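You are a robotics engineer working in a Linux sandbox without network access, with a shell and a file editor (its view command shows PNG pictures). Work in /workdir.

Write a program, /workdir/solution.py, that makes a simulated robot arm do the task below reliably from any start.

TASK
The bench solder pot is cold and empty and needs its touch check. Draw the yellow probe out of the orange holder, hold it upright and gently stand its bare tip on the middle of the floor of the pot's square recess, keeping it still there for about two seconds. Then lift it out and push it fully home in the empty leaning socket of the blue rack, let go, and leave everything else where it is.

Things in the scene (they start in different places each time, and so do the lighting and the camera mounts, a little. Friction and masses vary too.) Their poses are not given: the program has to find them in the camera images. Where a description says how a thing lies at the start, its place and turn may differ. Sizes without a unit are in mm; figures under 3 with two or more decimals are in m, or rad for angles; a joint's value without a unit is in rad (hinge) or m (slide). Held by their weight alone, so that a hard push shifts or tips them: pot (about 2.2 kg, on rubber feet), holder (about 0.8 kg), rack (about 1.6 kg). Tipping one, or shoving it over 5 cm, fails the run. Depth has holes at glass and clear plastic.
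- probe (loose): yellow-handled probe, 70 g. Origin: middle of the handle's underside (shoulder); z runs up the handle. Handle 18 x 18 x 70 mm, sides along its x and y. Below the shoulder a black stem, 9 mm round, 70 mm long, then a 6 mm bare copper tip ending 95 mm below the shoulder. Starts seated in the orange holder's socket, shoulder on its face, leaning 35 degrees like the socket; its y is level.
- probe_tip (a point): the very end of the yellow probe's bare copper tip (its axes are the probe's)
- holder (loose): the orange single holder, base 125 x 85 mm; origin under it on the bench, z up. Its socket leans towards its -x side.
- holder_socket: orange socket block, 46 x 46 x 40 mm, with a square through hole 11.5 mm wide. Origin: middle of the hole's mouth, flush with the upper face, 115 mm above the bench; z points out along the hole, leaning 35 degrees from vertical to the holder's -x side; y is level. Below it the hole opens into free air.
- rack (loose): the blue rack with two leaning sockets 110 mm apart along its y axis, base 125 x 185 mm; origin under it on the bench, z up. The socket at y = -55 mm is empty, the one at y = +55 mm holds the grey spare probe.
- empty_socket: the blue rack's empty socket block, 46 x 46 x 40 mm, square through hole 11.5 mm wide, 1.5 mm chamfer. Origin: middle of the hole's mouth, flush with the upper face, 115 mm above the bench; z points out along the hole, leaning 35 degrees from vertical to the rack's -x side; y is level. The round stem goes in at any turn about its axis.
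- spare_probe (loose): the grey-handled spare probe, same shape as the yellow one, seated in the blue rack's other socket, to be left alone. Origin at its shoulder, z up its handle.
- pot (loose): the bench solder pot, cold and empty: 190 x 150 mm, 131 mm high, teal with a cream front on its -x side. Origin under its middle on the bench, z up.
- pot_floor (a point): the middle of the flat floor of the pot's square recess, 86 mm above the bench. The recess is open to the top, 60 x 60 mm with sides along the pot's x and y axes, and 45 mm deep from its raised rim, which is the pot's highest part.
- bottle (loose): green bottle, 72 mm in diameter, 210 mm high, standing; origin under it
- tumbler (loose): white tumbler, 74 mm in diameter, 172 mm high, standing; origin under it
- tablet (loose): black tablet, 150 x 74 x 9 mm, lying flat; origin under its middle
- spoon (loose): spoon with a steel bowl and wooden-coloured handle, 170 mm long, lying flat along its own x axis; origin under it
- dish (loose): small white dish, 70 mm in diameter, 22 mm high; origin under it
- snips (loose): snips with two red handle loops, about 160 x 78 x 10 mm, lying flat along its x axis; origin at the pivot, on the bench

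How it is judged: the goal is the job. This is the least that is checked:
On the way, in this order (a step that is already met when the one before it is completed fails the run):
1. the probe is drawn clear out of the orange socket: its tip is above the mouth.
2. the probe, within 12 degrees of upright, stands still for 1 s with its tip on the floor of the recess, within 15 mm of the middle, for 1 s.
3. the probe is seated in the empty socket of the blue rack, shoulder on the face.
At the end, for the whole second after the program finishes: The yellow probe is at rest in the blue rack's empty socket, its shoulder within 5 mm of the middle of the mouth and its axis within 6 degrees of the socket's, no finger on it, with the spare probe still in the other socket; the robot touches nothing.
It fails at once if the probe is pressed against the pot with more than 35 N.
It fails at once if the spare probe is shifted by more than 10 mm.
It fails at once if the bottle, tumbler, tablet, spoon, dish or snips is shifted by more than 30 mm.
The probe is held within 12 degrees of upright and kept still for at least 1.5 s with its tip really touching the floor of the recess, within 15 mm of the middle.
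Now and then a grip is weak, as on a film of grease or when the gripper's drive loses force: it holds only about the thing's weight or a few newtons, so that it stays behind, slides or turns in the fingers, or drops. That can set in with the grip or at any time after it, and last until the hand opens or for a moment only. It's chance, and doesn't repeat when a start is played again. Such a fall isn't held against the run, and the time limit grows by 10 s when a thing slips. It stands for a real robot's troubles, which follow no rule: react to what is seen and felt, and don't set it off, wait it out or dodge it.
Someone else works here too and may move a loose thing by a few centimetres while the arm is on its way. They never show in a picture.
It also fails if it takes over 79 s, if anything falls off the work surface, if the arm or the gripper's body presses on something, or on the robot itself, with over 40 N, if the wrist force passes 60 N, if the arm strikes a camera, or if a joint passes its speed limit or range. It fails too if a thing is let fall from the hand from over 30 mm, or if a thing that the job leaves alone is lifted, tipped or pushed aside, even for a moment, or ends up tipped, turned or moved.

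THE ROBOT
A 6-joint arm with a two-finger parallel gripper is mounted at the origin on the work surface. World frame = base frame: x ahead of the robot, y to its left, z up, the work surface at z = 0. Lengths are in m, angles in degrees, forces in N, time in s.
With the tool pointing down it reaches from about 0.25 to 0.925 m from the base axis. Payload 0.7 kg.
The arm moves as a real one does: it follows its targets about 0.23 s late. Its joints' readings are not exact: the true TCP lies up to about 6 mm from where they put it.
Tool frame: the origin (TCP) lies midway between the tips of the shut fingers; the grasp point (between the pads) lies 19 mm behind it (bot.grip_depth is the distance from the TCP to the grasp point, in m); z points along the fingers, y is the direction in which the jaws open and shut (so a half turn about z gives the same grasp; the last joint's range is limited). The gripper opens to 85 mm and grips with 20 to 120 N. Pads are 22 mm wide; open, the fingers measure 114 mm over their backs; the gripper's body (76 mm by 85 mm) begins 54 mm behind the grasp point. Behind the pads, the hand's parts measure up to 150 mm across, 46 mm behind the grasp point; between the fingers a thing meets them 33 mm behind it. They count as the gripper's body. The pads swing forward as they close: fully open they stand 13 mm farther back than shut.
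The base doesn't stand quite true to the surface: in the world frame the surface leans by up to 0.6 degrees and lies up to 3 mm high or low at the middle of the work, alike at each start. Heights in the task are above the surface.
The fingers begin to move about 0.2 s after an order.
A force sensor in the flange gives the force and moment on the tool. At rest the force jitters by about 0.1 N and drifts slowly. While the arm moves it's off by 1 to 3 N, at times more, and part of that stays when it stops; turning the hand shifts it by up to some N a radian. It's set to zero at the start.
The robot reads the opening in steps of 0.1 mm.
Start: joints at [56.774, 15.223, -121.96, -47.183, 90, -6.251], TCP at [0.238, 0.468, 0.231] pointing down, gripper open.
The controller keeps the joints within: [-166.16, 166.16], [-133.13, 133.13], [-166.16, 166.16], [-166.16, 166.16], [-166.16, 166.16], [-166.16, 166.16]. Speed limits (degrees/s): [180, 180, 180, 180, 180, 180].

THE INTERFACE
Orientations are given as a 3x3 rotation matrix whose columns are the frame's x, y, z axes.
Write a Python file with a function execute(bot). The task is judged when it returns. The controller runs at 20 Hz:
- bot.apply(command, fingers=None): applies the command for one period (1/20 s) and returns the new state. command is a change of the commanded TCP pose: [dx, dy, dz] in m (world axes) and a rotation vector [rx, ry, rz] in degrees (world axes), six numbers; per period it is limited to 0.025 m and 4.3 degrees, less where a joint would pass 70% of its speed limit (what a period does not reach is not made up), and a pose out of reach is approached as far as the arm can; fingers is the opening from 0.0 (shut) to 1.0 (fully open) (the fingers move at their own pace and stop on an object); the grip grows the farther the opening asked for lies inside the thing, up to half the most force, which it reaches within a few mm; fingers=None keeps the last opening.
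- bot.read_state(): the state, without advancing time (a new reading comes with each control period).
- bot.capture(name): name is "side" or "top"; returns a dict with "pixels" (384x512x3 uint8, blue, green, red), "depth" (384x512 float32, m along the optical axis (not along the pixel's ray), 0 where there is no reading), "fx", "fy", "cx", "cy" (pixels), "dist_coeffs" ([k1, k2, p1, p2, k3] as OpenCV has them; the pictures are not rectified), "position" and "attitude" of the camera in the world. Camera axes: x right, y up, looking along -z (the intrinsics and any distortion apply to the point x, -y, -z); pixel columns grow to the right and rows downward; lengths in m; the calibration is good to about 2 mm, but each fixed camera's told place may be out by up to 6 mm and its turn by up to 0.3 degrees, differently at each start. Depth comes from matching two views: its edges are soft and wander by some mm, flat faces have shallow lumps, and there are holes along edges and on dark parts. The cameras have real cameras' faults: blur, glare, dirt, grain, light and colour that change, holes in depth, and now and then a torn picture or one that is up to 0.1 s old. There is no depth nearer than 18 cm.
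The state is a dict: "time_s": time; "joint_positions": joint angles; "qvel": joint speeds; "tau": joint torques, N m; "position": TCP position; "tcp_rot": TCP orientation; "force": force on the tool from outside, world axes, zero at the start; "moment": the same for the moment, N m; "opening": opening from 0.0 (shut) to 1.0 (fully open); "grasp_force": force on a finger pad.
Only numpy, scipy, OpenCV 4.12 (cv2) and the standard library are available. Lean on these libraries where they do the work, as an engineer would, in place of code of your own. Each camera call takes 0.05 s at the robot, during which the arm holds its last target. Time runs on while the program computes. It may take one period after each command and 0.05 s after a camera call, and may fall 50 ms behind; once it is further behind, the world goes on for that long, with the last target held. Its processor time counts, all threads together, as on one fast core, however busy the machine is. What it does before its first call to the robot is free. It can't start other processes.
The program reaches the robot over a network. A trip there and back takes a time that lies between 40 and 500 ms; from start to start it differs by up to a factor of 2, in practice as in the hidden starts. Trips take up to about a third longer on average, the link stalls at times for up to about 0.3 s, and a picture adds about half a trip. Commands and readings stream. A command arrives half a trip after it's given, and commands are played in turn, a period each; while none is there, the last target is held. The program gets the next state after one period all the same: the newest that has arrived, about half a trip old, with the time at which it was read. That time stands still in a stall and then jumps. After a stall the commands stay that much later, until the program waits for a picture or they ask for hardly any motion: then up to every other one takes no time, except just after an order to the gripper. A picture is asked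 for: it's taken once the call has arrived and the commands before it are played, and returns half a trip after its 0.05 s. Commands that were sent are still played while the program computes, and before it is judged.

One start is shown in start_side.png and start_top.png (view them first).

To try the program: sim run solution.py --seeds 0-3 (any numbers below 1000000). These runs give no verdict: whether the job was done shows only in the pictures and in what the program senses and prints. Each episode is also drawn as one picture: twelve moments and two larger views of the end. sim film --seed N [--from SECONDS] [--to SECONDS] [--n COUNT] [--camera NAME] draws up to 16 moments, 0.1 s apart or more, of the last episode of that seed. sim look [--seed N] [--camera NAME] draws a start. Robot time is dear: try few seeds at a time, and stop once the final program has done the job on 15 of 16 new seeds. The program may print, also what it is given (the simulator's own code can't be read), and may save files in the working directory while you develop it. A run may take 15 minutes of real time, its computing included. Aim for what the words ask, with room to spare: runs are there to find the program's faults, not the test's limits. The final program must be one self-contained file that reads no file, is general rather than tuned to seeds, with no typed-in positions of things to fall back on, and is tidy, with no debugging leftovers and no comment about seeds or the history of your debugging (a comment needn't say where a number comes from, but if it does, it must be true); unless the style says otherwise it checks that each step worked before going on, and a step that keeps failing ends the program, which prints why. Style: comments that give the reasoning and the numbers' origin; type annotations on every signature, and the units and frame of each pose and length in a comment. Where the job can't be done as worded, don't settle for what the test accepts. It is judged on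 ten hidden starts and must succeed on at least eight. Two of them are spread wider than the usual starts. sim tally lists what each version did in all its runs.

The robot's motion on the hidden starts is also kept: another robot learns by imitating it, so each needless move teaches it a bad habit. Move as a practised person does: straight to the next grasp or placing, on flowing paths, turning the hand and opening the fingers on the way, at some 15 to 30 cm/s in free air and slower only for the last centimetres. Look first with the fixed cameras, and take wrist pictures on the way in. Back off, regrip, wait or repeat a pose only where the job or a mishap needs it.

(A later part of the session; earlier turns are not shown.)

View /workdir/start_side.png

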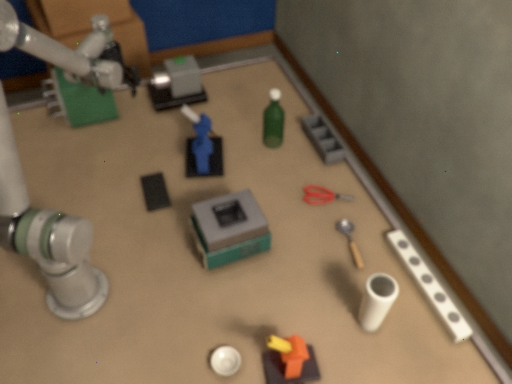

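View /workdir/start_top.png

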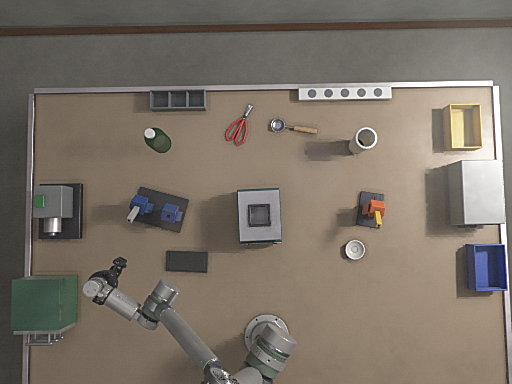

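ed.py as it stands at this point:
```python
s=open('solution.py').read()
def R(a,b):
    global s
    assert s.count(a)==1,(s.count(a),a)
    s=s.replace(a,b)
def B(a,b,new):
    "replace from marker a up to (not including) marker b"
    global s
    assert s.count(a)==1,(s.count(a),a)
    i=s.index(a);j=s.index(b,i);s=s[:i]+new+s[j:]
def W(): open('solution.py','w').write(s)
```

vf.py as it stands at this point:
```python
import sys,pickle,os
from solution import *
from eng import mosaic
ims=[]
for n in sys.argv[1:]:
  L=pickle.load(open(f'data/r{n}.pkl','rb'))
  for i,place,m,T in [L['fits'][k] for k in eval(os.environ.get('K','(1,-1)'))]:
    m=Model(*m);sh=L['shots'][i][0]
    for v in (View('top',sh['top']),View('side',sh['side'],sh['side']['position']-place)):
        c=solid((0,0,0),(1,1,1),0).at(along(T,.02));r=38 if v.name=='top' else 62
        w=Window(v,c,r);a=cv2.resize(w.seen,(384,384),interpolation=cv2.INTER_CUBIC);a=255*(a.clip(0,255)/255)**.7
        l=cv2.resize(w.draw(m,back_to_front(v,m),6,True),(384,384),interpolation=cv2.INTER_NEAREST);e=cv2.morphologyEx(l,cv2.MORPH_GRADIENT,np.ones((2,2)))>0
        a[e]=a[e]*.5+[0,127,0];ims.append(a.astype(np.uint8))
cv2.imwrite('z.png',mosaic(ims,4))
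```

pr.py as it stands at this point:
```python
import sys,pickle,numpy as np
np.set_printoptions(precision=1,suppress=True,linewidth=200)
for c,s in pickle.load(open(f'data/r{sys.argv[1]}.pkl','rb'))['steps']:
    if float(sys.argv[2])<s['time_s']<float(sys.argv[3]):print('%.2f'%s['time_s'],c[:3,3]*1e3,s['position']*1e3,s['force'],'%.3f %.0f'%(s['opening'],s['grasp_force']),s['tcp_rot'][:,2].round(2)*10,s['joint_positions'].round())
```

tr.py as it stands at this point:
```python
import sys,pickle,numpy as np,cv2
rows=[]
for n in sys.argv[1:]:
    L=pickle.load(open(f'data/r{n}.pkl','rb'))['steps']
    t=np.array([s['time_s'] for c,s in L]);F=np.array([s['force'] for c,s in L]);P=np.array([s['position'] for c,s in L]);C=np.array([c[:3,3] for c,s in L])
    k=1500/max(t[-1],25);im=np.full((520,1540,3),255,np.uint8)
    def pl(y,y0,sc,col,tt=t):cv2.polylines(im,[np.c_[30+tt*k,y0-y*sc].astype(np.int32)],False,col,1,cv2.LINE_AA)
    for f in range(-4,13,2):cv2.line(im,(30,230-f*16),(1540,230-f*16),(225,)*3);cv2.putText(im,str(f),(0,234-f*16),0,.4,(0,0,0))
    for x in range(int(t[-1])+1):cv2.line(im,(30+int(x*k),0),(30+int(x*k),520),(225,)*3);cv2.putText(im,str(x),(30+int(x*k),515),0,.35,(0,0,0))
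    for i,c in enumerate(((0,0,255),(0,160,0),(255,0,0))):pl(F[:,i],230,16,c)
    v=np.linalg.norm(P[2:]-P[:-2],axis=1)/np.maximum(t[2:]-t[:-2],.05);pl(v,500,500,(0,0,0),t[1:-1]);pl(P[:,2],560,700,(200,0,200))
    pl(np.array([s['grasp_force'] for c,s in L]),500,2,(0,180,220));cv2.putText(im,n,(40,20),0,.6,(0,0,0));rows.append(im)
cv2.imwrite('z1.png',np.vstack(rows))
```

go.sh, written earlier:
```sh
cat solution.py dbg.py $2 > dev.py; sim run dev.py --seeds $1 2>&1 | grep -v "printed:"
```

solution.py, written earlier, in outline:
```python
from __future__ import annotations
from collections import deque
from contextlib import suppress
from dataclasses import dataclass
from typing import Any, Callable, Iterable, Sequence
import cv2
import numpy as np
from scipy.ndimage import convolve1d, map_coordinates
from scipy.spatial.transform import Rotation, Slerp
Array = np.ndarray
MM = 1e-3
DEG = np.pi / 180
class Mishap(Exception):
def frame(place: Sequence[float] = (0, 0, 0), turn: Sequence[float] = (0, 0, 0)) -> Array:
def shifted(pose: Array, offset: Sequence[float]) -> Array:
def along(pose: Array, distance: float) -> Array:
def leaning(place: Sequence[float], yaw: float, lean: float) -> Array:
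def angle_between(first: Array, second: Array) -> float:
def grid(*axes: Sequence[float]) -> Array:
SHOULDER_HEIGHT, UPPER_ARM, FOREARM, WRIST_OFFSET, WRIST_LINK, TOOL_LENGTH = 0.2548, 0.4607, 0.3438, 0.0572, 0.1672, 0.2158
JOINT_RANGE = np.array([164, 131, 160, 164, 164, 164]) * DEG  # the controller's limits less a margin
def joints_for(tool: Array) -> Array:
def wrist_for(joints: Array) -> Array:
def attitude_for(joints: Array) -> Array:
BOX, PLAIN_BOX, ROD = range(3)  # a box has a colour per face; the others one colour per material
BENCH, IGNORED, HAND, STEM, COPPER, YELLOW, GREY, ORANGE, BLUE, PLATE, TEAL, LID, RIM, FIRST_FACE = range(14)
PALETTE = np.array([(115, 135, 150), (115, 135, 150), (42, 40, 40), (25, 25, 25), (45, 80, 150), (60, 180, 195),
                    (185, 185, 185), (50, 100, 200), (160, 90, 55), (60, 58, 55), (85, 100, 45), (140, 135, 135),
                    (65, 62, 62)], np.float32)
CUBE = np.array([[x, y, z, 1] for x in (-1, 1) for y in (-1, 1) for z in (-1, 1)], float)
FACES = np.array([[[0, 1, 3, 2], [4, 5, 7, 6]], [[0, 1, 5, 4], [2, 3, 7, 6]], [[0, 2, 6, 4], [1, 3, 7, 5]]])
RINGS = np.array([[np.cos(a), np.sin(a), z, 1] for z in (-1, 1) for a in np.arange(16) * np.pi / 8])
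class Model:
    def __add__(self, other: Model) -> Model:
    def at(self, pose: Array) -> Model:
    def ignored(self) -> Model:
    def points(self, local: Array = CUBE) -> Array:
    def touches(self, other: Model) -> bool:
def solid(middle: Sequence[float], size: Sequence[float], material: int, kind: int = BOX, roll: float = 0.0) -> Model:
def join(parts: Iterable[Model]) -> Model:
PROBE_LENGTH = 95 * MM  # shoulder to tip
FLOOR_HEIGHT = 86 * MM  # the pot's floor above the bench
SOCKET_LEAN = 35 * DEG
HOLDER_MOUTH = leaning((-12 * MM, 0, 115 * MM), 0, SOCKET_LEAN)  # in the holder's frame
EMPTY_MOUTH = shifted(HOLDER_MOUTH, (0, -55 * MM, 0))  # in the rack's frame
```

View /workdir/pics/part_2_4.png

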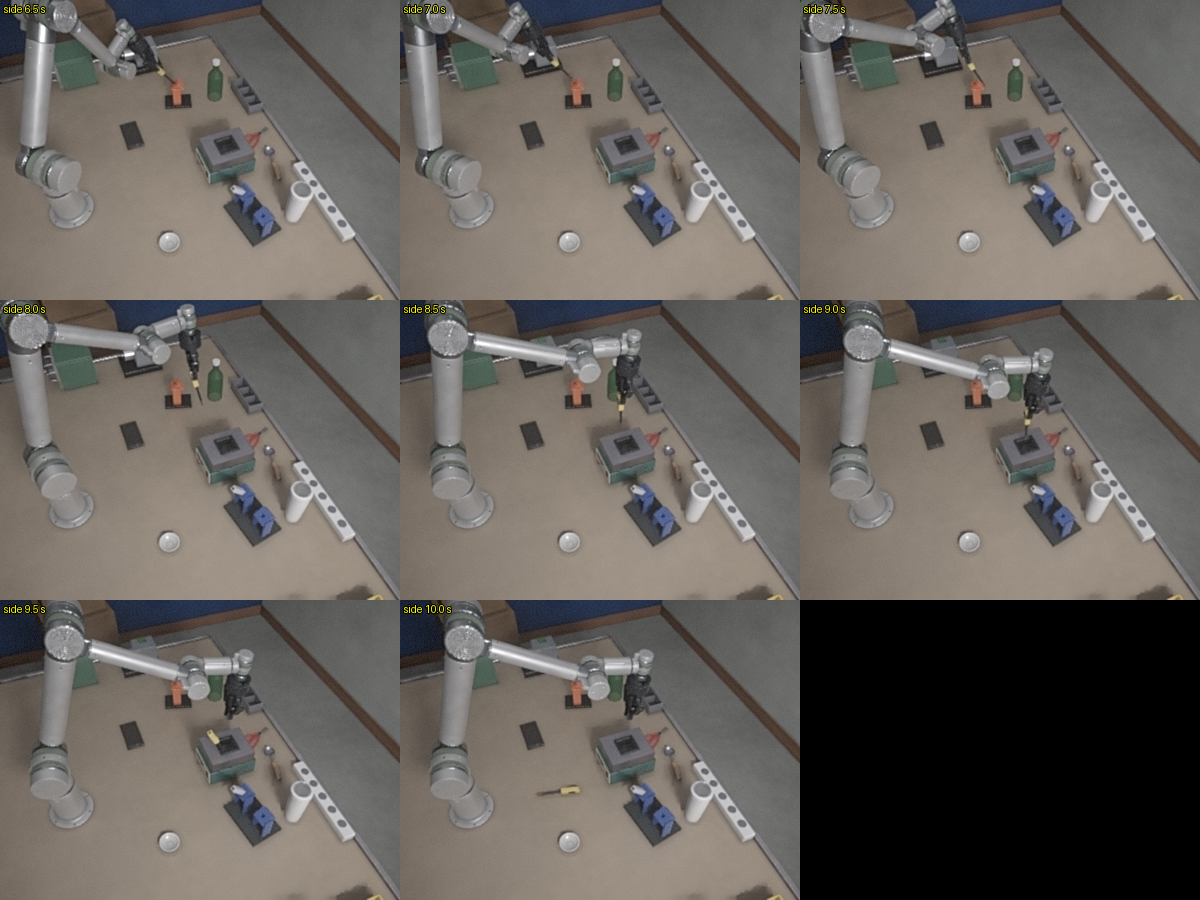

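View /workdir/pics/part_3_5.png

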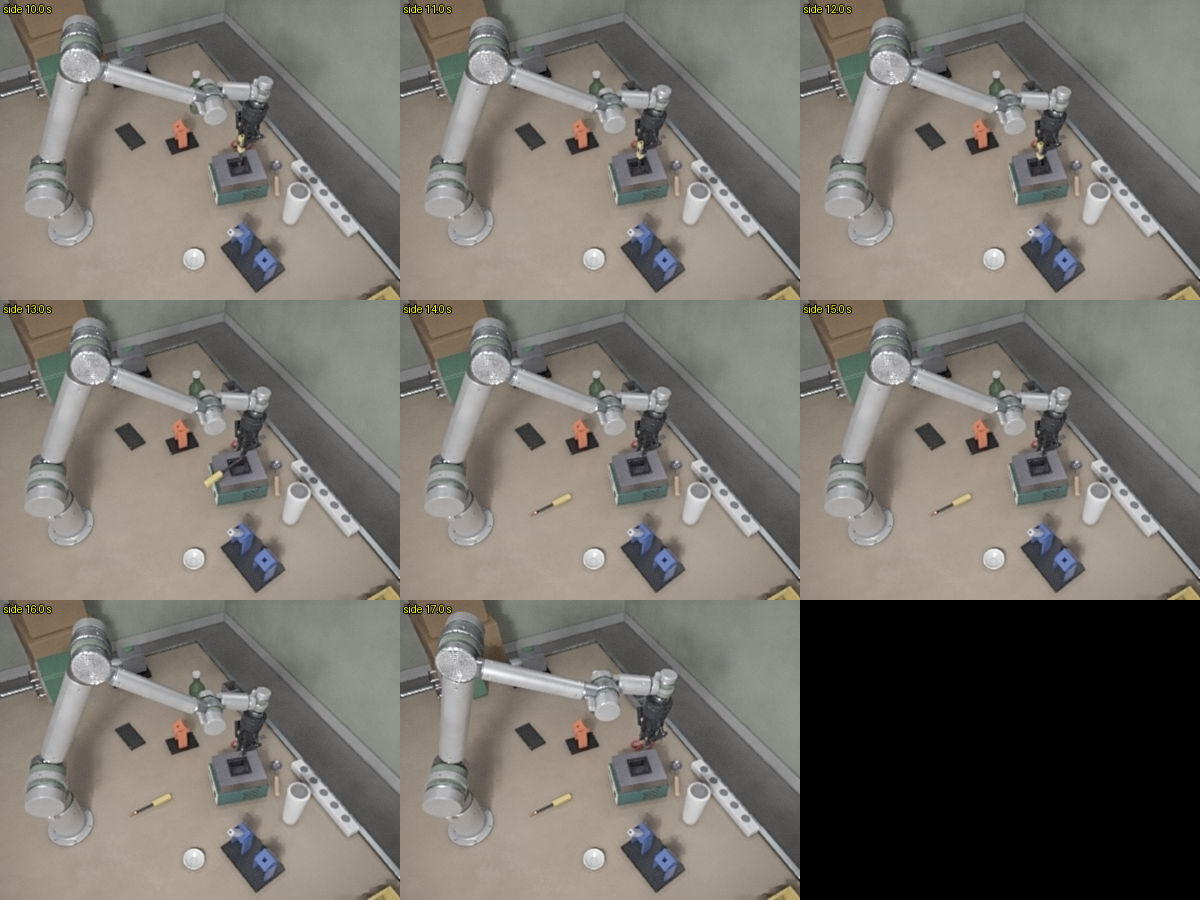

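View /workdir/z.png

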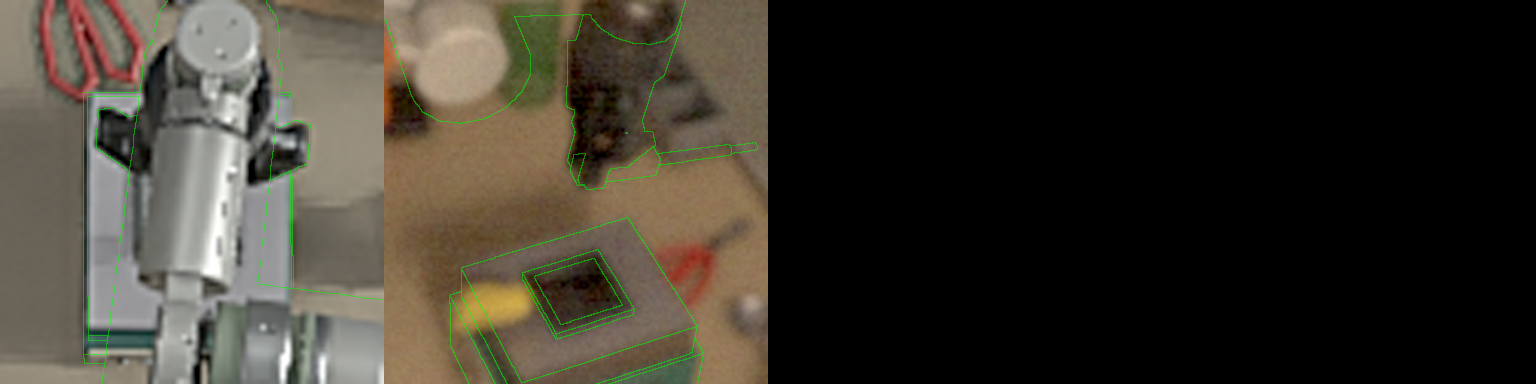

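```bash
cd /workdir; python3 - <<'E'
from ed import *
R("""        if self.holding and self.state["opening"] < 0.12:  # the 18 mm handle reads 0.2
""","""        # The handle reads an opening of 0.2. A weak drive may not shut on nothing, but its pads then feel nothing.
        self.unloaded = self.unloaded + 1 if self.holding and self.state["grasp_force"] < 0.1 else 0
        if self.holding and (self.state["opening"] < 0.12 or self.unloaded > 6):
""")
R("        self.holding = self.pressing = False\n","        self.holding = self.pressing = False\n        self.unloaded = 0  # periods in a row without force on the pads\n")
R("""            if abs(self.handle_aside(self.pot.views(shots)[1]) - aside) > 6 * MM:
""","""            if np.isfinite(aside) and not abs(self.handle_aside(self.pot.views(shots)[1]) - aside) < 6 * MM:
""")
R("""            self.arm.follow(self.way_out(), OPEN)
""","""            self.arm.follow(self.way_out())
""")
R("self.travel([(pose, CRUISE)], OPEN)","self.travel([(pose, CRUISE)])")
R("""            if slip.any():
""","""            if abs(slip).max() > 1e-6:
""")
R("""        if shares[best] < 0.1:""","""        if shares[best] < (0.1 if size[best] < 1 else 0.25):  # a slip must show more clearly than no slip""")
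W()
E
bash go.sh 4-6 i2.py | grep -vE "fit |slip \[|gf"
```

```text
seed 4: ran (77.62 s, 3.82 s of it while the program computed)
  peaks (forces smoothed over 0.04 s; joint_speed as a share of its limit): {'wrist_N': 24.26, 'joint_speed': 0.34}
    3.6 hand [-0.9 -0.2 -0.1]  scores [0.92, 0.8, 0.72, 0.9, 0.9] 0.06
    6.6 INJECT (0, 25, 0.6, 2000)
       coarse 0.4176182 0.16605766
    At 9.9 s: the probe has left the fingers.
    16.2 hand [-3.1 -0.8 -1.2]  scores [0.34, 0.34, 0.76, 0.76, 0.34, 0.34, 0.86, 0.86, 0.77, 0.77, 0.63, 0.62, 0.87, 0.87] 0.04
    19.8 feel left -inf lateral [-0.  0.  0.]
       coarse 0.0 0.9956595
    25.5 hand [-4.7 -2.9  1.6] ('grip 51.8', array([12.9,  0.5, 33. ])) scores [0.47, 0.47] 0.15
       aside -2.3 0.01
    28.2 feel left -0.8 lateral [0.1 0.  0. ]
       aside -0.9 0.01
       aside -1.4 0.01
       coarse 0.5578611 0.7979076
       gain -0.7923279 [ 2.3 -0.   4.   5.9]
    33.6 hand [-5.6 -1.2 -0.3] ('grip 52.5', array([13.1,  0.5, 32.4])) scores [0.46, 0.46, 0.46, 0.46, 0.78, 0.78] 0.36
    36.4 feel left 92.3 lateral [ 0.4 -0.5  0.2]
    At 36.4 s: the probe stuck short of home.
       coarse 0.58670366 0.97347593
       gain -0.6374512 [ 4.5 -0.1 -0.3  6.4]
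    38.1 hand [-6.4 -1.  -1. ] ('grip 53.1', array([12.6,  0.6, 32.8])) scores [0.76, 0.76] 0.33
    41.2 feel left 89.6 lateral [ 1.5 -1.1  0.9]
    44.2 feel left 87.5 lateral [ 1.5 -1.3  0.9]
    47.5 feel left 85.0 lateral [ 0.2 -1.2  0. ]
    51.9 feel left 75.7 lateral [1.4 0.4 1. ]
    At 51.9 s: the probe stuck short of home.
       coarse 0.38309467 0.87433547
       gain -4.1047745 [ 18.2  -0.  -14.   13.5]
    53.7 hand [-6.6 -1.6 -1.1] ('grip 53.9', array([11.6,  0.5, 32.8])) scores [0.28, 0.22, 0.65] 0.44
       coarse 0.9946536 0.99215984
       gain -3.5899048 [12.5 -0.  -6.5  8.3]
    55.7 hand [-6.4 -1.8 -1.3] ('grip 53.7', array([12.2,  0.5, 32.7])) scores [0.75, 0.75] 0.44
    58.9 feel left 91.1 lateral [ 0.7 -0.5  0.3]
    61.8 feel left 90.5 lateral [ 1.9 -0.9  1. ]
    64.9 feel left 89.0 lateral [-1.1 -1.1 -1. ]
    68.0 feel left 88.3 lateral [-0.1  0.8  0.2]
    74.2 feel left -6.8 lateral [1.7 3.2 1.9]
    Done: the pot's floor was touched and the probe is home in the rack.
    log 584_326 min q3 -133 weak [] 0
seed 5: ran (47.65 s, 2.94 s of it while the program computed)
  peaks (forces smoothed over 0.04 s; joint_speed as a share of its limit): {'wrist_N': 8.32, 'joint_speed': 0.47}
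    3.6 hand [-0.5  0.5  4. ]  scores [0.75, 0.81, 0.72, 0.99, 0.99] 0.04
    6.5 INJECT (0, 25, 2, 2000)
       coarse 0.31128204 0.9389416
       gain 3.315857 [-2.5  0.1  2.4  1.2]
    9.1 hand [-0.3 -1.2  2.9] ('grip -16.1', array([ 3.8,  0. , 47.3])) scores [0.58, 0.58] 0.28
       aside -0.8 0.01
    At 12.3 s: the probe has left the fingers.
    20.5 hand [-1.  -1.4  3.3]  scores [0.89, 0.89, 0.59, 0.59, 0.76, 0.76, 0.9, 0.9, 0.73, 0.73, 0.77, 0.77] 0.04
    24.0 feel left -inf lateral [-0.  0.  0.]
       coarse 0.3073125 0.9894845
       gain -1.4799805 [ 0.6 -0.3  7.3  2. ]
    28.6 hand [-1.5 -2.   1.5] ('grip -83.6', array([18.4, -0.3, 30. ])) scores [0.49, 0.49] 0.45
       coarse 0.55275965 0.94030714
       gain -1.7051392 [-1.3  0.1  3.  -3.9]
    31.1 hand [-1.  -2.   1.7] ('grip -84.0', array([19.6,  0.2, 29.8])) scores [0.65, 0.65] 0.35
       aside 0.7 0.01
    33.9 feel left -0.5 lateral [-0.   0.1  0. ]
       aside 2.6 0.01
       aside 2.7 0.01
       coarse 0.5472953 0.56649834
       gain -12.271179 [ -5.9   0.1  -4.7 -37. ]
    39.6 hand [-3.9 -1.6  0.4] ('grip -84.1', array([20.6, -0. , 28.1])) scores [0.66, 0.66, 0.66, 0.66, 0.73, 0.73] 0.42
    44.5 feel left 1.9 lateral [0.6 0.1 0.5]
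    Done: the pot's floor was touched and the probe is home in the rack.
    log 673_575 min q3 -148 weak [] 0
seed 6: ran (70.95 s, 3.17 s of it while the program computed)
  peaks (forces smoothed over 0.04 s; joint_speed as a share of its limit): {'wrist_N': 19.87, 'joint_speed': 0.46}
    5.1 hand [-2.1 -3.9  2.9]  scores [1.06, 0.81, 0.59, 0.85, 0.85] 0.04
       coarse 0.0 0.71645945
    10.3 hand [-0.8 -3.6  2.5] ('grip -9.9', array([ 0.7,  0. , 45.9])) scores [0.61, 0.61] 0.14
       aside 3.6 0.01
    13.5 feel left -1.8 lateral [0.3 0.4 0. ]
       aside 2.1 0.01
       aside 1.9 0.01
    15.7 INJECT (1, 0, 0.6, 2000)
    At 18.4 s: the probe has left the fingers.
    27.5 hand [-0.2 -4.4  1. ]  scores [0.62, 0.62, 0.63, 0.63, 0.71, 0.71, 0.91, 0.91, 0.79, 0.79, 0.73, 0.73, 0.92, 0.92, 0.81, 0.81] 0.05
    31.2 feel left -inf lateral [-0.1  0.   0. ]
    At 32.4 s: the probe has left the fingers.
    44.8 hand [-0.  -4.3  0.2]  scores [0.73, 0.73, 0.92, 0.92, 0.8, 0.8, 0.72, 0.72, 0.92, 0.92, 0.81, 0.81] 0.05
    48.7 feel left -inf lateral [-0.1 -0.1  0. ]
       coarse 0.38584208 0.66431737
       gain -2.2158356 [  9.7  -0.    2.5 -18.5]
    54.5 hand [-1.2 -2.4  2.3] ('grip -59.3', array([11.1,  0.1, 31.7])) scores [0.75, 0.75] 0.35
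    57.4 feel left 92.0 lateral [0.2 0.3 0.2]
    At 57.4 s: the probe stuck short of home.
       coarse 0.370422 0.71995723
       gain -1.27771 [  8.8  -0.    4.8 -17.7]
    59.2 hand [-1.7 -1.9  2.8] ('grip -59.5', array([10.4,  0.1, 32.4])) scores [0.73, 0.73] 0.35
    62.0 feel left 91.6 lateral [0.5 0.3 0.4]
    67.4 feel left -4.2 lateral [1.9 2.3 1.7]
    Done: the pot's floor was touched and the probe is home in the rack.
    log 944_315 min q3 -151 weak [(15.9667, 26)] 4
seed 4 drawn, picture: /workdir/pics/film_53_4.png
seed 5 drawn, picture: /workdir/pics/film_53_5.png
seed 6 drawn, picture: /workdir/pics/film_53_6.png
3 run
```

```bash
cd /workdir; K="(1,2,3,4)" python3 vf.py 584_326; cp z.png z1.png;  K="(2,3,4,5)" python3 vf.py 944_315; python3 -c "
import cv2,numpy as np;cv2.imwrite('z.png',np.vstack([cv2.imread('z1.png'),cv2.imread('z.png')]))"; python3 pr.py 944_315 31.3 32.5 | cut -c1-90; python3 tr.py 584_326 944_315
```

View /workdir/z.png

View /workdir/z1.png

```text
31.32 [264.5 123.2   6. ] [264.7 123.5   7.4] [-4.8 -7.5  3.4] 0.450 0 [-3.6 -4.5 -8.2] [ 
31.38 [264.5 123.2   6. ] [264.7 123.5   7.2] [-4.9 -7.4  3.2] 0.450 0 [-3.6 -4.5 -8.2] [ 
31.43 [264.5 123.2   6. ] [264.7 123.5   7.1] [-4.8 -7.3  3.1] 0.450 0 [-3.6 -4.5 -8.2] [ 
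31.48 [264.5 123.2   6. ] [264.7 123.5   6.9] [-5.1 -7.6  3.2] 0.450 0 [-3.6 -4.5 -8.2] [ 
31.52 [264.5 123.2   6. ] [264.7 123.5   6.7] [-5.2 -7.7  3.4] 0.450 0 [-3.6 -4.5 -8.2] [ 
31.57 [264.5 123.2   6. ] [264.7 123.5   6.6] [-4.9 -7.7  3. ] 0.422 0 [-3.6 -4.5 -8.2] [ 
31.62 [264.5 123.2   6. ] [264.7 123.5   6.6] [-5.2 -7.7  3.1] 0.338 0 [-3.6 -4.5 -8.2] [ 
31.68 [264.5 123.2   6. ] [264.7 123.5   6.5] [-4.9 -7.5  3.2] 0.251 0 [-3.6 -4.5 -8.2] [ 
31.73 [264.5 123.2   6. ] [264.9 123.5   6.6] [-7.1 -7.7 24.8] 0.191 62 [-3.6 -4.5 -8.2] [
31.77 [264.5 123.2   6.1] [264.9 123.5   6.6] [-6.4 -7.6 22.9] 0.191 62 [-3.6 -4.5 -8.2] [
31.82 [264.5 123.2   6.8] [264.9 123.5   6.6] [-6.3 -7.5 23. ] 0.191 62 [-3.6 -4.5 -8.2] [
31.88 [264.5 123.2   8.4] [264.9 123.6   6.6] [-5.8 -5.7  8.4] 0.191 60 [-3.6 -4.5 -8.2] [
31.92 [264.5 123.2  11.4] [264.8 123.5   6.6] [-5.3 -7.4  4.9] 0.191 60 [-3.6 -4.5 -8.2] [
31.98 [264.5 123.2  15.9] [264.8 123.6   6.6] [-5.1 -7.2  2.3] 0.207 14 [-3.6 -4.5 -8.2] [
32.03 [264.5 123.2  21.8] [264.8 123.5   6.6] [-5.  -7.5  2.8] 0.210 3 [-3.6 -4.5 -8.2] [ 
32.08 [264.5 123.2  28.6] [264.8 123.5   6.6] [-5.1 -7.6  3.1] 0.210 3 [-3.6 -4.5 -8.2] [ 
32.12 [264.5 123.2  36. ] [264.3 123.3   6.6] [-4.8 -7.   2.6] 0.210 2 [-3.6 -4.5 -8.2] [ 
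32.17 [264.5 123.2  43.5] [263.2 122.8   7.4] [-4.7 -7.2  1.9] 0.210 2 [-3.6 -4.5 -8.2] [ 
32.23 [264.5 123.2  51. ] [262.4 122.5   9.7] [-4.2 -7.7  2.2] 0.210 2 [-3.7 -4.5 -8.1] [ 
32.27 [264.5 123.2  58.5] [261.9 122.2  13.4] [-4.7 -8.1  1.9] 0.210 2 [-3.7 -4.5 -8.1] [ 
32.33 [264.5 123.2  66. ] [261.2 121.9  18.1] [-4.3 -8.1  3. ] 0.210 1 [-3.7 -4.5 -8.1] [ 
32.38 [264.5 123.2  73.5] [260.5 121.6  23.7] [-5.  -7.8  2.9] 0.178 0 [-3.7 -4.5 -8.1] [ 
32.48 [264.5 123.2  81.1] [260.7 121.7  36.5] [-4.2 -7.4  2.3] 0.007 0 [-3.7 -4.5 -8.1] [
```

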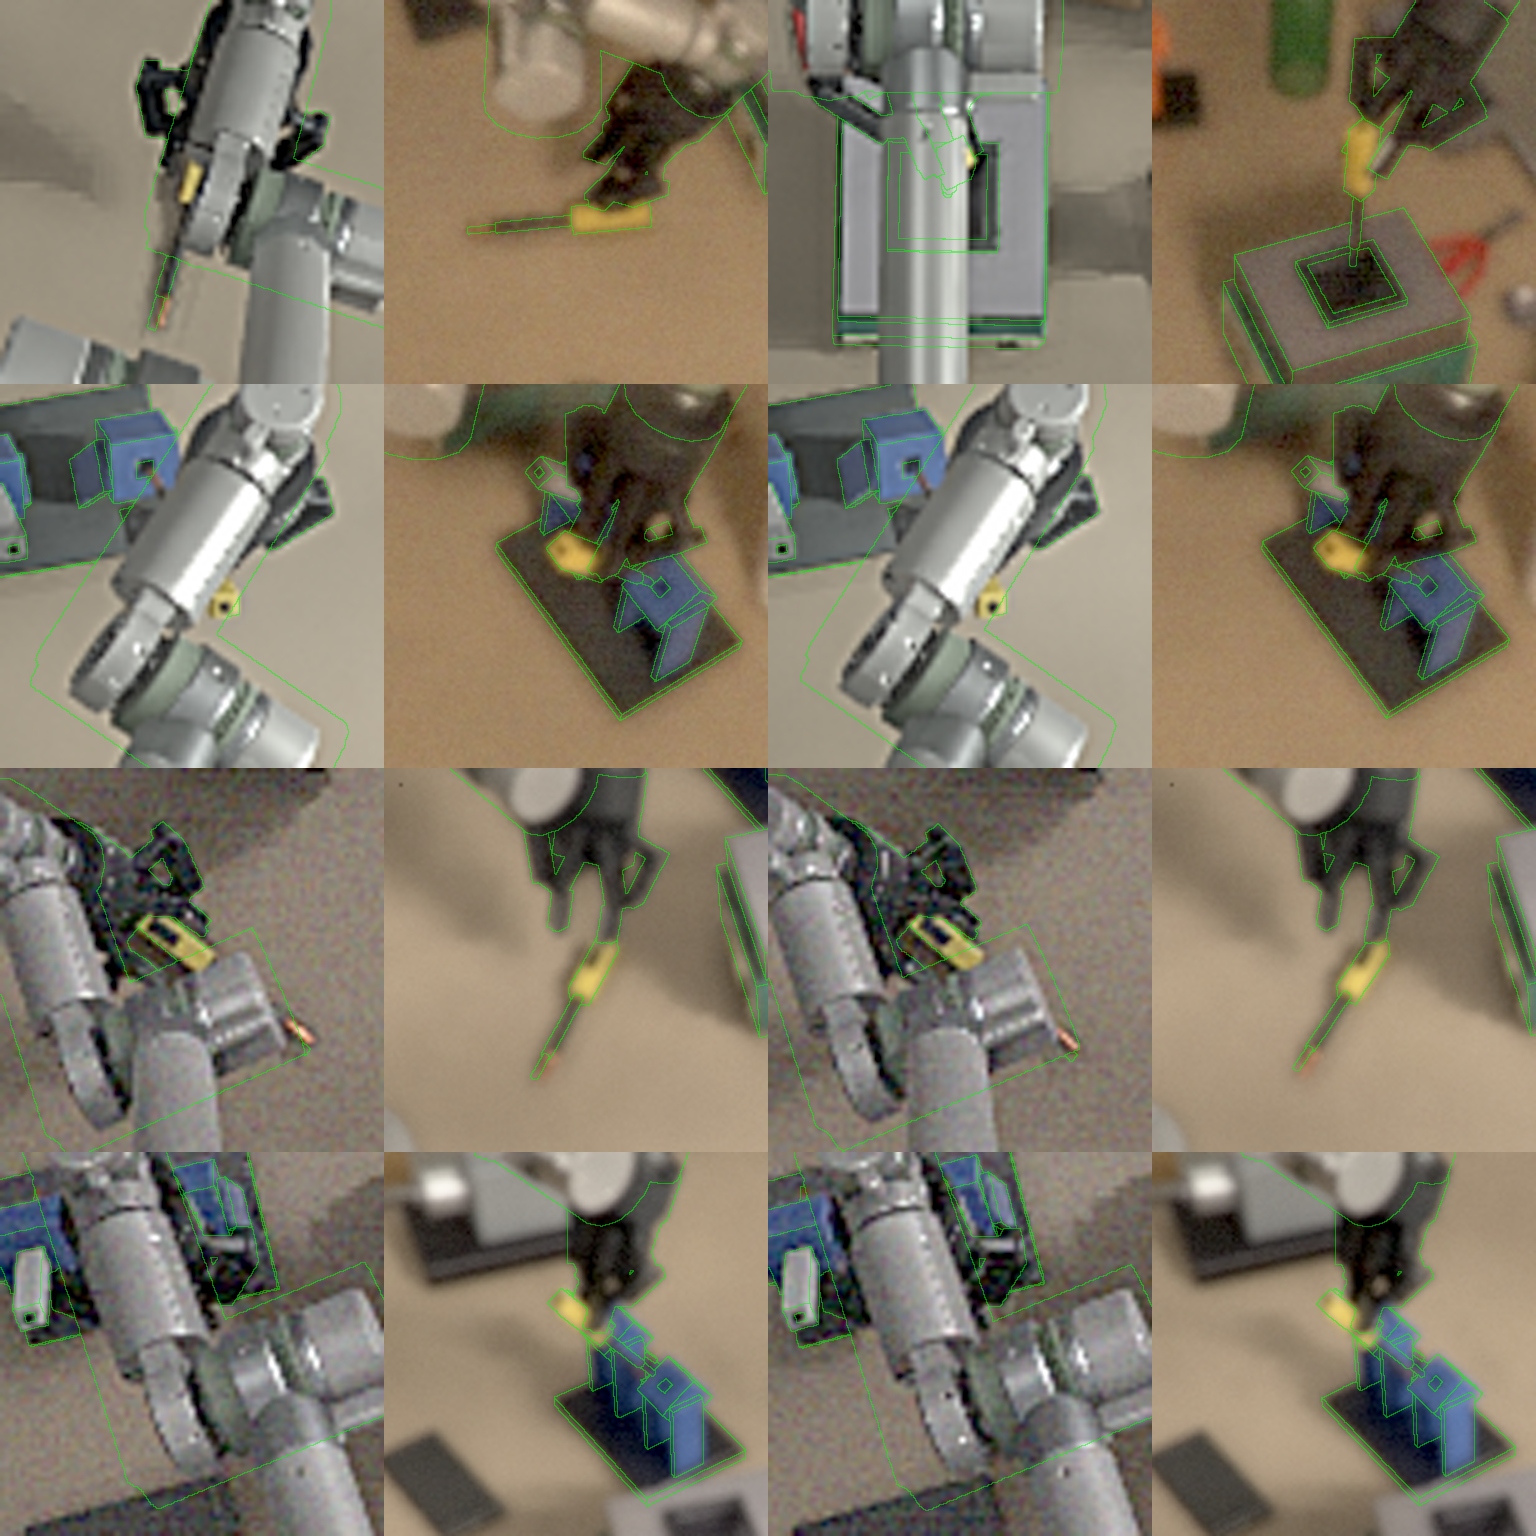

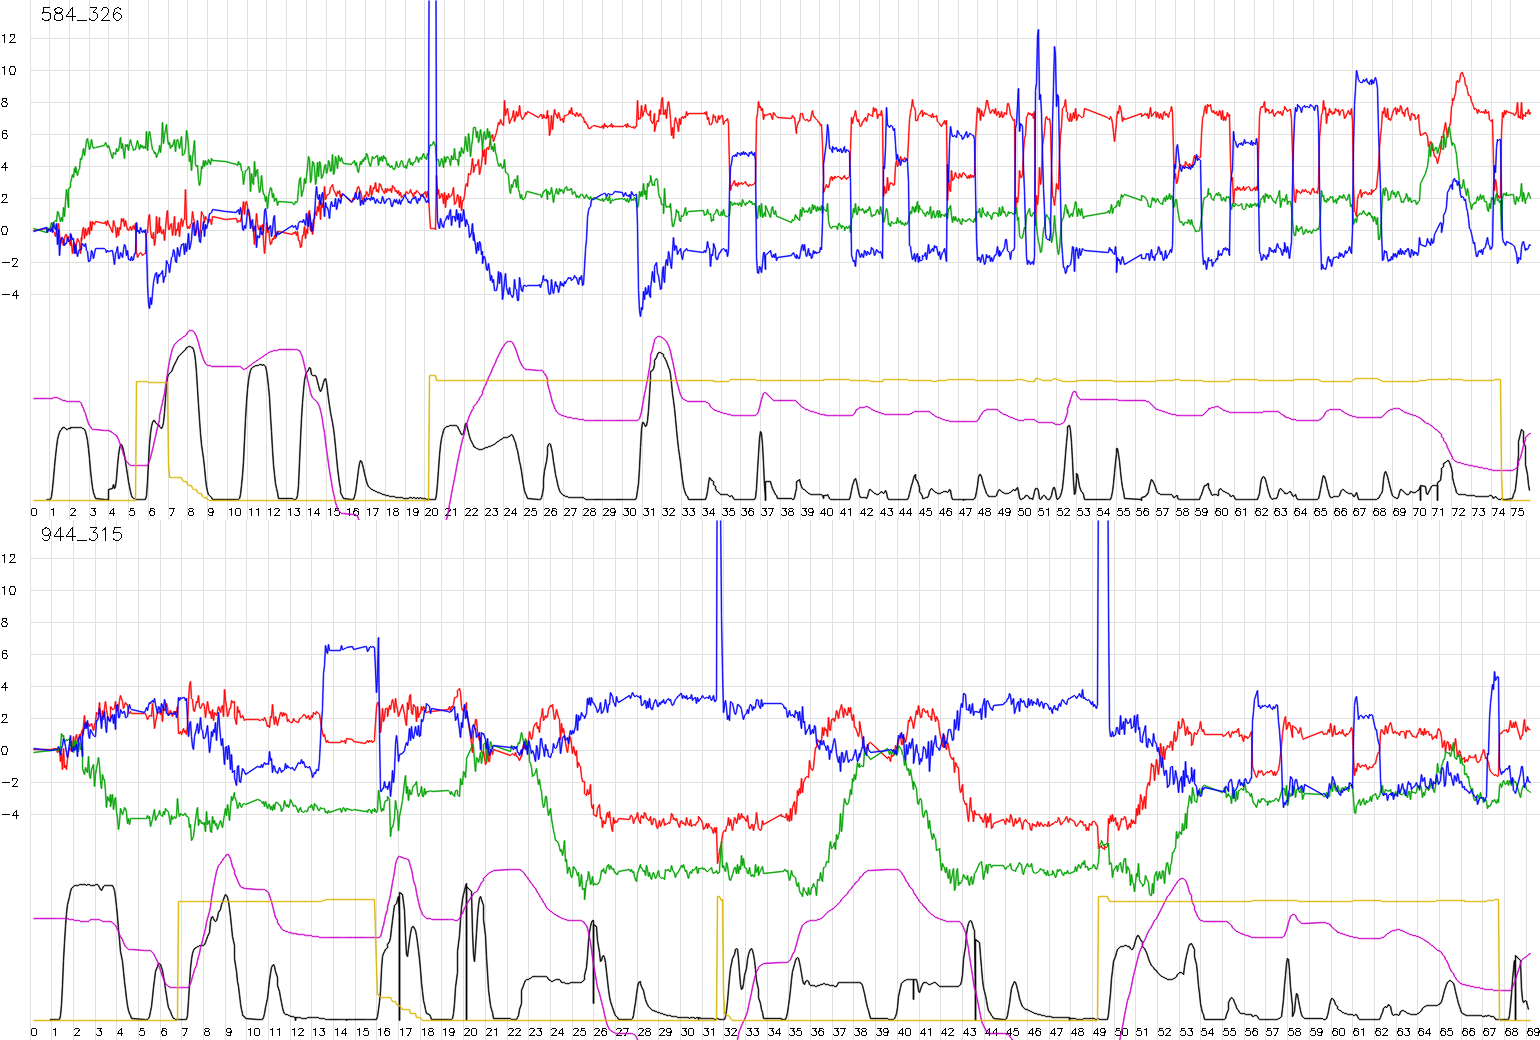

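```bash
cd /workdir; cat > scan.py <<'E'
import pickle,glob,numpy as np,os,sys
for f in sorted(glob.glob('data/r[0-9]*.pkl'),key=os.path.getmtime)[-int(sys.argv[1]):]:
    S=[s for c,s in pickle.load(open(f,'rb'))['steps']]
    w=[(round(s['time_s'],1),round(s['grasp_force'],1),round(s['opening'],3)) for s in S if .17<s['opening']<.215 and s['grasp_force']<50]
    print(f[6:13],len(w),w[:9] if len(w)>2 else '')
E
python3 scan.py 30; sim tally | tail -25
```

```text
541_361 1 
893_541 0 
748_350 4 [(5.3, 21.1, 0.208), (6.0, 0.0, 0.202), (7.4, 0.0, 0.215), (10.2, 23.1, 0.206)]
941_360 1 
769_522 0 
643_376 0 
885_452 0 
647_496 0 
953_573 1 
682_230 1 
909_380 0 
916_429 6 [(6.8, 31.3, 0.206), (6.8, 31.3, 0.206), (6.8, 31.3, 0.206), (6.9, 6.2, 0.21), (7.0, 6.1, 0.21), (27.4, 24.2, 0.208)]
780_283 0 
818_459 2 
688_627 11 [(7.8, 13.9, 0.208), (7.9, 5.7, 0.21), (15.1, 0.0, 0.174), (15.5, 0.0, 0.215), (28.4, 19.8, 0.206), (28.4, 19.8, 0.206), (28.5, 12.7, 0.207), (28.5, 12.3, 0.207), (28.6, 12.2, 0.207)]
573_457 2 
673_575 173 [(6.8, 16.7, 0.21), (6.8, 15.2, 0.21), (6.9, 15.2, 0.21), (7.0, 15.3, 0.21), (7.0, 15.3, 0.21), (7.0, 15.2, 0.21), (7.1, 15.2, 0.21), (7.2, 15.2, 0.21), (7.2, 15.2, 0.21)]
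944_315 110 [(16.0, 26.1, 0.207), (16.0, 12.7, 0.21), (16.1, 12.5, 0.21), (16.1, 11.6, 0.21), (16.2, 11.3, 0.21), (16.2, 11.3, 0.21), (16.3, 11.3, 0.21), (16.3, 11.3, 0.21), (16.4, 11.3, 0.21)]
584_326 95 [(7.0, 18.4, 0.208), (7.1, 11.3, 0.21), (7.1, 11.2, 0.21), (7.2, 11.2, 0.21), (7.2, 11.2, 0.21), (7.3, 11.2, 0.21), (7.3, 11.2, 0.21), (7.4, 11.2, 0.21), (7.4, 11.2, 0.21)]
versions 1-1: 10 runs
version 2, exp1.py: 2 runs, on seeds 5,7; peak wrist force 7 N, highest fall 1 mm, largest shift of a thing to be left alone 0 mm
version 3, exp2.py: 1 runs, on seeds 5; peak wrist force 11 N, highest fall 0 mm, largest shift of a thing to be left alone 0 mm
version 4, dev.py: 3 runs, on seeds 0-2; peak wrist force 11 N, highest fall 0 mm, largest shift of a thing to be left alone 0 mm
version 5, dev.py: 3 runs, on seeds 0-2; peak wrist force 13 N, highest fall 0 mm, largest shift of a thing to be left alone 2 mm
version 6, dev.py: 6 runs, on seeds 3-8; peak wrist force 11 N, highest fall 0 mm, largest shift of a thing to be left alone 3 mm
version 7, dev.py: 4 runs, on seeds 0-3; peak wrist force 11 N, highest fall 179 mm, largest shift of a thing to be left alone 1 mm
version 8, dev.py: 3 runs, on seeds 1-3; peak wrist force 61 N, highest fall 177 mm, largest shift of a thing to be left alone 6 mm
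version 9, dev.py: 10 runs, on seeds 10-19; peak wrist force 16 N, highest fall 0 mm, largest shift of a thing to be left alone 2 mm
version 10, dev.py: 2 runs, on seeds 13,18; peak wrist force 11 N, highest fall 0 mm, largest shift of a thing to be left alone 1 mm
version 11, dev.py: 3 runs, on seeds 1-3; peak wrist force 13 N, highest fall 178 mm, largest shift of a thing to be left alone 2 mm
version 12, dev.py: 3 runs, on seeds 4-6; peak wrist force 8 N, highest fall 85 mm, largest shift of a thing to be left alone 0 mm
version 13, dev.py: 3 runs, on seeds 4-6; peak wrist force 24 N, highest fall 136 mm, largest shift of a thing to be left alone 28 mm
The program as it stands hasn't run.
```

```bash
cd /workdir; cat > sh.py <<'E'
import sys,glob,os,pickle
from solution import *
np.set_printoptions(precision=1,suppress=True,linewidth=200)
class Bot:
    grip_depth=.0187
    def read_state(s):return s.st
names=sys.argv[2:] or [f[6:13] for f in sorted(glob.glob('data/r[0-9]*.pkl'),key=os.path.getmtime)[-int(sys.argv[1]):]]
for n in names:
    L=pickle.load(open(f'data/r{n}.pkl','rb'));b=Bot();b.st=L['shots'][0][1];j=Job(b)
    S=survey(L['shots'][0][0]);s0=[s.spot for s in S]
    for sh,j.arm.state,j.offset,*_ in L['shots'][-1:] if len(sys.argv)<3 else L['shots'][5:]:
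        out=[]
        for s,a in zip(S,s0):
            s.fit(sh,j.robot_model(),.0001);out.append((s.spot-a)*[1e3,1e3,57.3])
        print(n,'%.0f'%j.arm.state['time_s'],*out)
E
export OMP_NUM_THREADS=1; python3 sh.py 19; python3 sh.py 0 584_326
```

```text
541_361 23 [ 0.4 -2.5  0.8] [ 0.1 -0.1 -0. ] [ 2.4 -0.7  1.6]
893_541 25 [ 0.4 -0.1  0.1] [-0.   0.   0.1] [1.  0.2 0.4]
748_350 30 [0.6 0.7 0.3] [0.1 0.1 0.1] [ 1.6 -0.6  1.1]
941_360 25 [-0.   0.4  0.2] [-0.  0. -0.] [1.5 0.1 1.1]
769_522 24 [ 0.2 -0.2  0.5] [-0.5 -0.1 -0.2] [ 2.6 -0.6  1.4]
643_376 26 [ 0.7  0.9 -0.2] [-0.2 -0.   0. ] [1.2 0.6 0.5]
885_452 25 [0.2 0.1 0.3] [-0.2  0.   0.1] [ 0.6 -0.9  0.6]
647_496 25 [-0.1 -0.  -0.1] [-0.  0.  0.] [1.4 0.8 1.2]
953_573 25 [ 0.6  0.3 -0.1] [-0.1  0.1  0.1] [1.6 0.5 1. ]
682_230 24 [-0.  -0.9  0.5] [-0.2 -0.3 -0. ] [ 1.4 -0.2  0.6]
909_380 25 [0.1 0.2 0. ] [-0.   0.2 -0.1] [1.2 0.4 0.7]
916_429 29 [ 0.2 -0.2 -0.4] [-1.2 -2.   0. ] [1.3 0.3 0.8]
780_283 31 [ 0.1  0.  -0. ] [ 1.1 -2.7  0.2] [1.8 0.5 1.3]
818_459 16 [ 0.4 -0.1  0.1] [2.4 2.7 2. ] [ 0.1  0.  -0. ]
688_627 40 [ 0.1 -0.2  0.3] [ 0.1 -0.3 -0.1] [ 1.3 -0.   0.8]
573_457 46 [-4.6 -0.   4.2] [-0.4  0.3  0.5] [ 1.3 -0.8  0.8]
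673_575 46 [ 0.1  0.2 -0.4] [ 0.  -0.  -0.1] [ 1.6 -0.   1.1]
944_315 70 [ 0.3 -0.2  0.3] [-0.1  0.  -0.2] [6.  1.3 3.9]
584_326 76 [ 0.5 -0.8  0.5] [ 0.5 -0.3  0.1] [ 3.3  1.1 -0.3]
584_326 16 [ 0.1 -0.6  0.1] [-0.1 -0.1 -0.1] [-0.1  0.   0. ]
584_326 25 [ 0.1 -0.7  0.2] [ 1.1 -0.6  0.6] [-0.   0.   0.1]
584_326 29 [ 0.2 -0.6  0.2] [ 1.2 -0.7  0.6] [-0.1 -0.   0. ]
584_326 30 [ 0.1 -0.7  0.3] [ 1.2 -0.7  0.6] [-0.1 -0.   0. ]
584_326 34 [ 0.2 -0.9  0.4] [ 0.3 -0.9 -0.1] [-0.1  0.   0.1]
584_326 38 [ 0.3 -1.   0.6] [ 0.2 -0.9 -0.1] [ 1.  -0.2  0.7]
584_326 54 [ 0.4 -1.   0.7] [ 0.4 -0.8 -0.2] [15.7 -2.4  6.8]
584_326 56 [ 0.2 -0.6  0.2] [ 0.1 -0.9 -0.2] [21.2  1.1 13. ]
584_326 76 [ 0.5 -0.8  0.4] [ 0.5 -0.3  0.2] [27.6 -0.7 16.3]
```

```bash
cd /workdir; python3 - <<'E'
from ed import *
R('''                print("   gain",gain,rival[3:]*[1e3,1e3,1e3,57.3])
''','')
R('''        print("   coarse",scores[best]-scores[size<1e-6][0],shares[best])
''','')
R("def fit_held(slip: Array, slide_spread: float, turn_spread: float)","def fit_held(slip: Array, across: float, lengthwise: float, turn: float)")
R("np.r_[spread, slide_spread, 1 * MM, slide_spread, turn_spread]","np.r_[spread, across, 1 * MM, lengthwise, turn]")
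R("fit_held(np.zeros(4), 3 * MM, 2 * DEG)","fit_held(np.zeros(4), 3 * MM, LEN if self.touched else 3 * MM, 2 * DEG)")
R("fit_held(slip, 10 * MM, 10 * DEG)","fit_held(slip, 10 * MM, 10 * MM, 10 * DEG)")
R("SLIP_EVIDENCE = 2.0","SLIP_EVIDENCE = 2.0\nLEN=.003")
W()
E
cat > ev.py <<'E'
import sys,glob,os,pickle
import solution as so
from solution import *
np.set_printoptions(precision=1,suppress=True,linewidth=200)
class Bot:
    grip_depth=.0187
    def read_state(s):return s.st
names='541_361 893_541 748_350 941_360 769_522 643_376 885_452 647_496 953_573 682_230 909_380 916_429 780_283'.split()
res={}
for n in names:
    L=pickle.load(open(f'data/r{n}.pkl','rb'));b=Bot();b.st=L['shots'][0][1];j=Job(b)
    j.holder,j.pot,j.rack=survey(L['shots'][0][0]);S=[s for c,s in L['steps']]
    k=max(i for i,s in enumerate(S) if s['grasp_force']>40);ax=(j.rack.pose()@EMPTY_MOUTH)[:3,2]
    F=np.array([s['force']@ax for s in S[:k]]);f0=np.median(F[k-40:k-15]);i=k-1
    while F[i-1]-f0>1.5:i-=1
    T=frame(S[i]['position']+ax*(F[i]-f0)/1e4);T[:3,:3]=S[i]['tcp_rot']
    sh,j.arm.state,off,grip,_=L['shots'][-2];j.arm.pictures=lambda:sh;j.arm.holding=j.touched=True;row=[]
    for var in((.003,2),(.001,2),(.001,8),(.0003,8)):
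        so.LEN,so.SLIP_EVIDENCE=var;j.offset,j.grip,j.offset_spread=off,grip,.0035;j.look(j.rack)
        e=np.linalg.inv(j.rack.pose()@EMPTY_MOUTH)@shifted(T,j.offset)@j.grip;row.append(np.r_[along(e,-.04)[:2,3],e[2,3]]*1e3);res.setdefault(var,[]).append(row[-1])
    print(n,*row)
for k,v in res.items():print(k,np.mean(v,0),np.std(v,0))
E
OMP_NUM_THREADS=1 python3 ev.py
```

```text
541_361 [0.4 0.2 1.1] [0.4 0.2 0.7] [0.4 0.2 0.7] [0.4 0.2 0.7]
893_541 [0.6 0.3 1.3] [0.6 0.3 0.6] [0.6 0.4 0.6] [0.5 0.4 0.4]
748_350 [ 0.3 -0.   0.4] [ 0.2 -0.  -0.1] [ 0.1  0.1 -0.2] [-0.1 -0.  -0.2]
941_360 [0.1 0.  2.8] [-0.1  0.1  2.4] [-0.1  0.1  2.5] [0.  0.1 2.6]
769_522 [ 0.  -0.1  2.1] [-0.1 -0.   1.8] [-0.1 -0.   1.8] [-0.2 -0.1  1.3]
643_376 [0.1 0.  1.5] [0.2 0.  0.6] [0.2 0.1 0.6] [0.2 0.  0.5]
885_452 [ 0.1 -0.2  5.9] [ 0.1 -0.2  5.3] [ 0.1 -0.2  5.3] [-0.4 -0.2  4.9]
647_496 [-0.1 -0.1  5.6] [-0.3 -0.   5.3] [-1.4  0.1  2.2] [-1.4  0.   2. ]
953_573 [ 0.5 -0.3  1.6] [-0.9 -0.1 -1.5] [-0.6 -0.1 -1.4] [-0.8 -0.1 -1.9]
682_230 [ 0.  -0.1  3.4] [-0.3 -0.   1.2] [-0.5 -0.   1.3] [-0.5 -0.1  0.8]
909_380 [ 0.2 -0.2  0.7] [-0.2 -0.2 -0.4] [-0.1 -0.2  0.1] [-0.3 -0.2 -0.5]
916_429 [ 0.8 -0.2  6. ] [ 0.7 -0.1  5. ] [ 0.7 -0.1  5. ] [ 0.6 -0.1  5. ]
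780_283 [-0.2 -0.5 -0.5] [-0.4 -0.5 -1. ] [-0.5 -0.5 -1.1] [-0.4 -0.6 -1. ]
(0.003, 2) [ 0.2 -0.1  2.5] [0.3 0.2 2.1]
(0.001, 2) [-0.  -0.   1.5] [0.4 0.2 2.2]
(0.001, 8) [-0.1 -0.   1.3] [0.5 0.2 2. ]
(0.0003, 8) [-0.2 -0.   1.1] [0.5 0.2 2. ]
```

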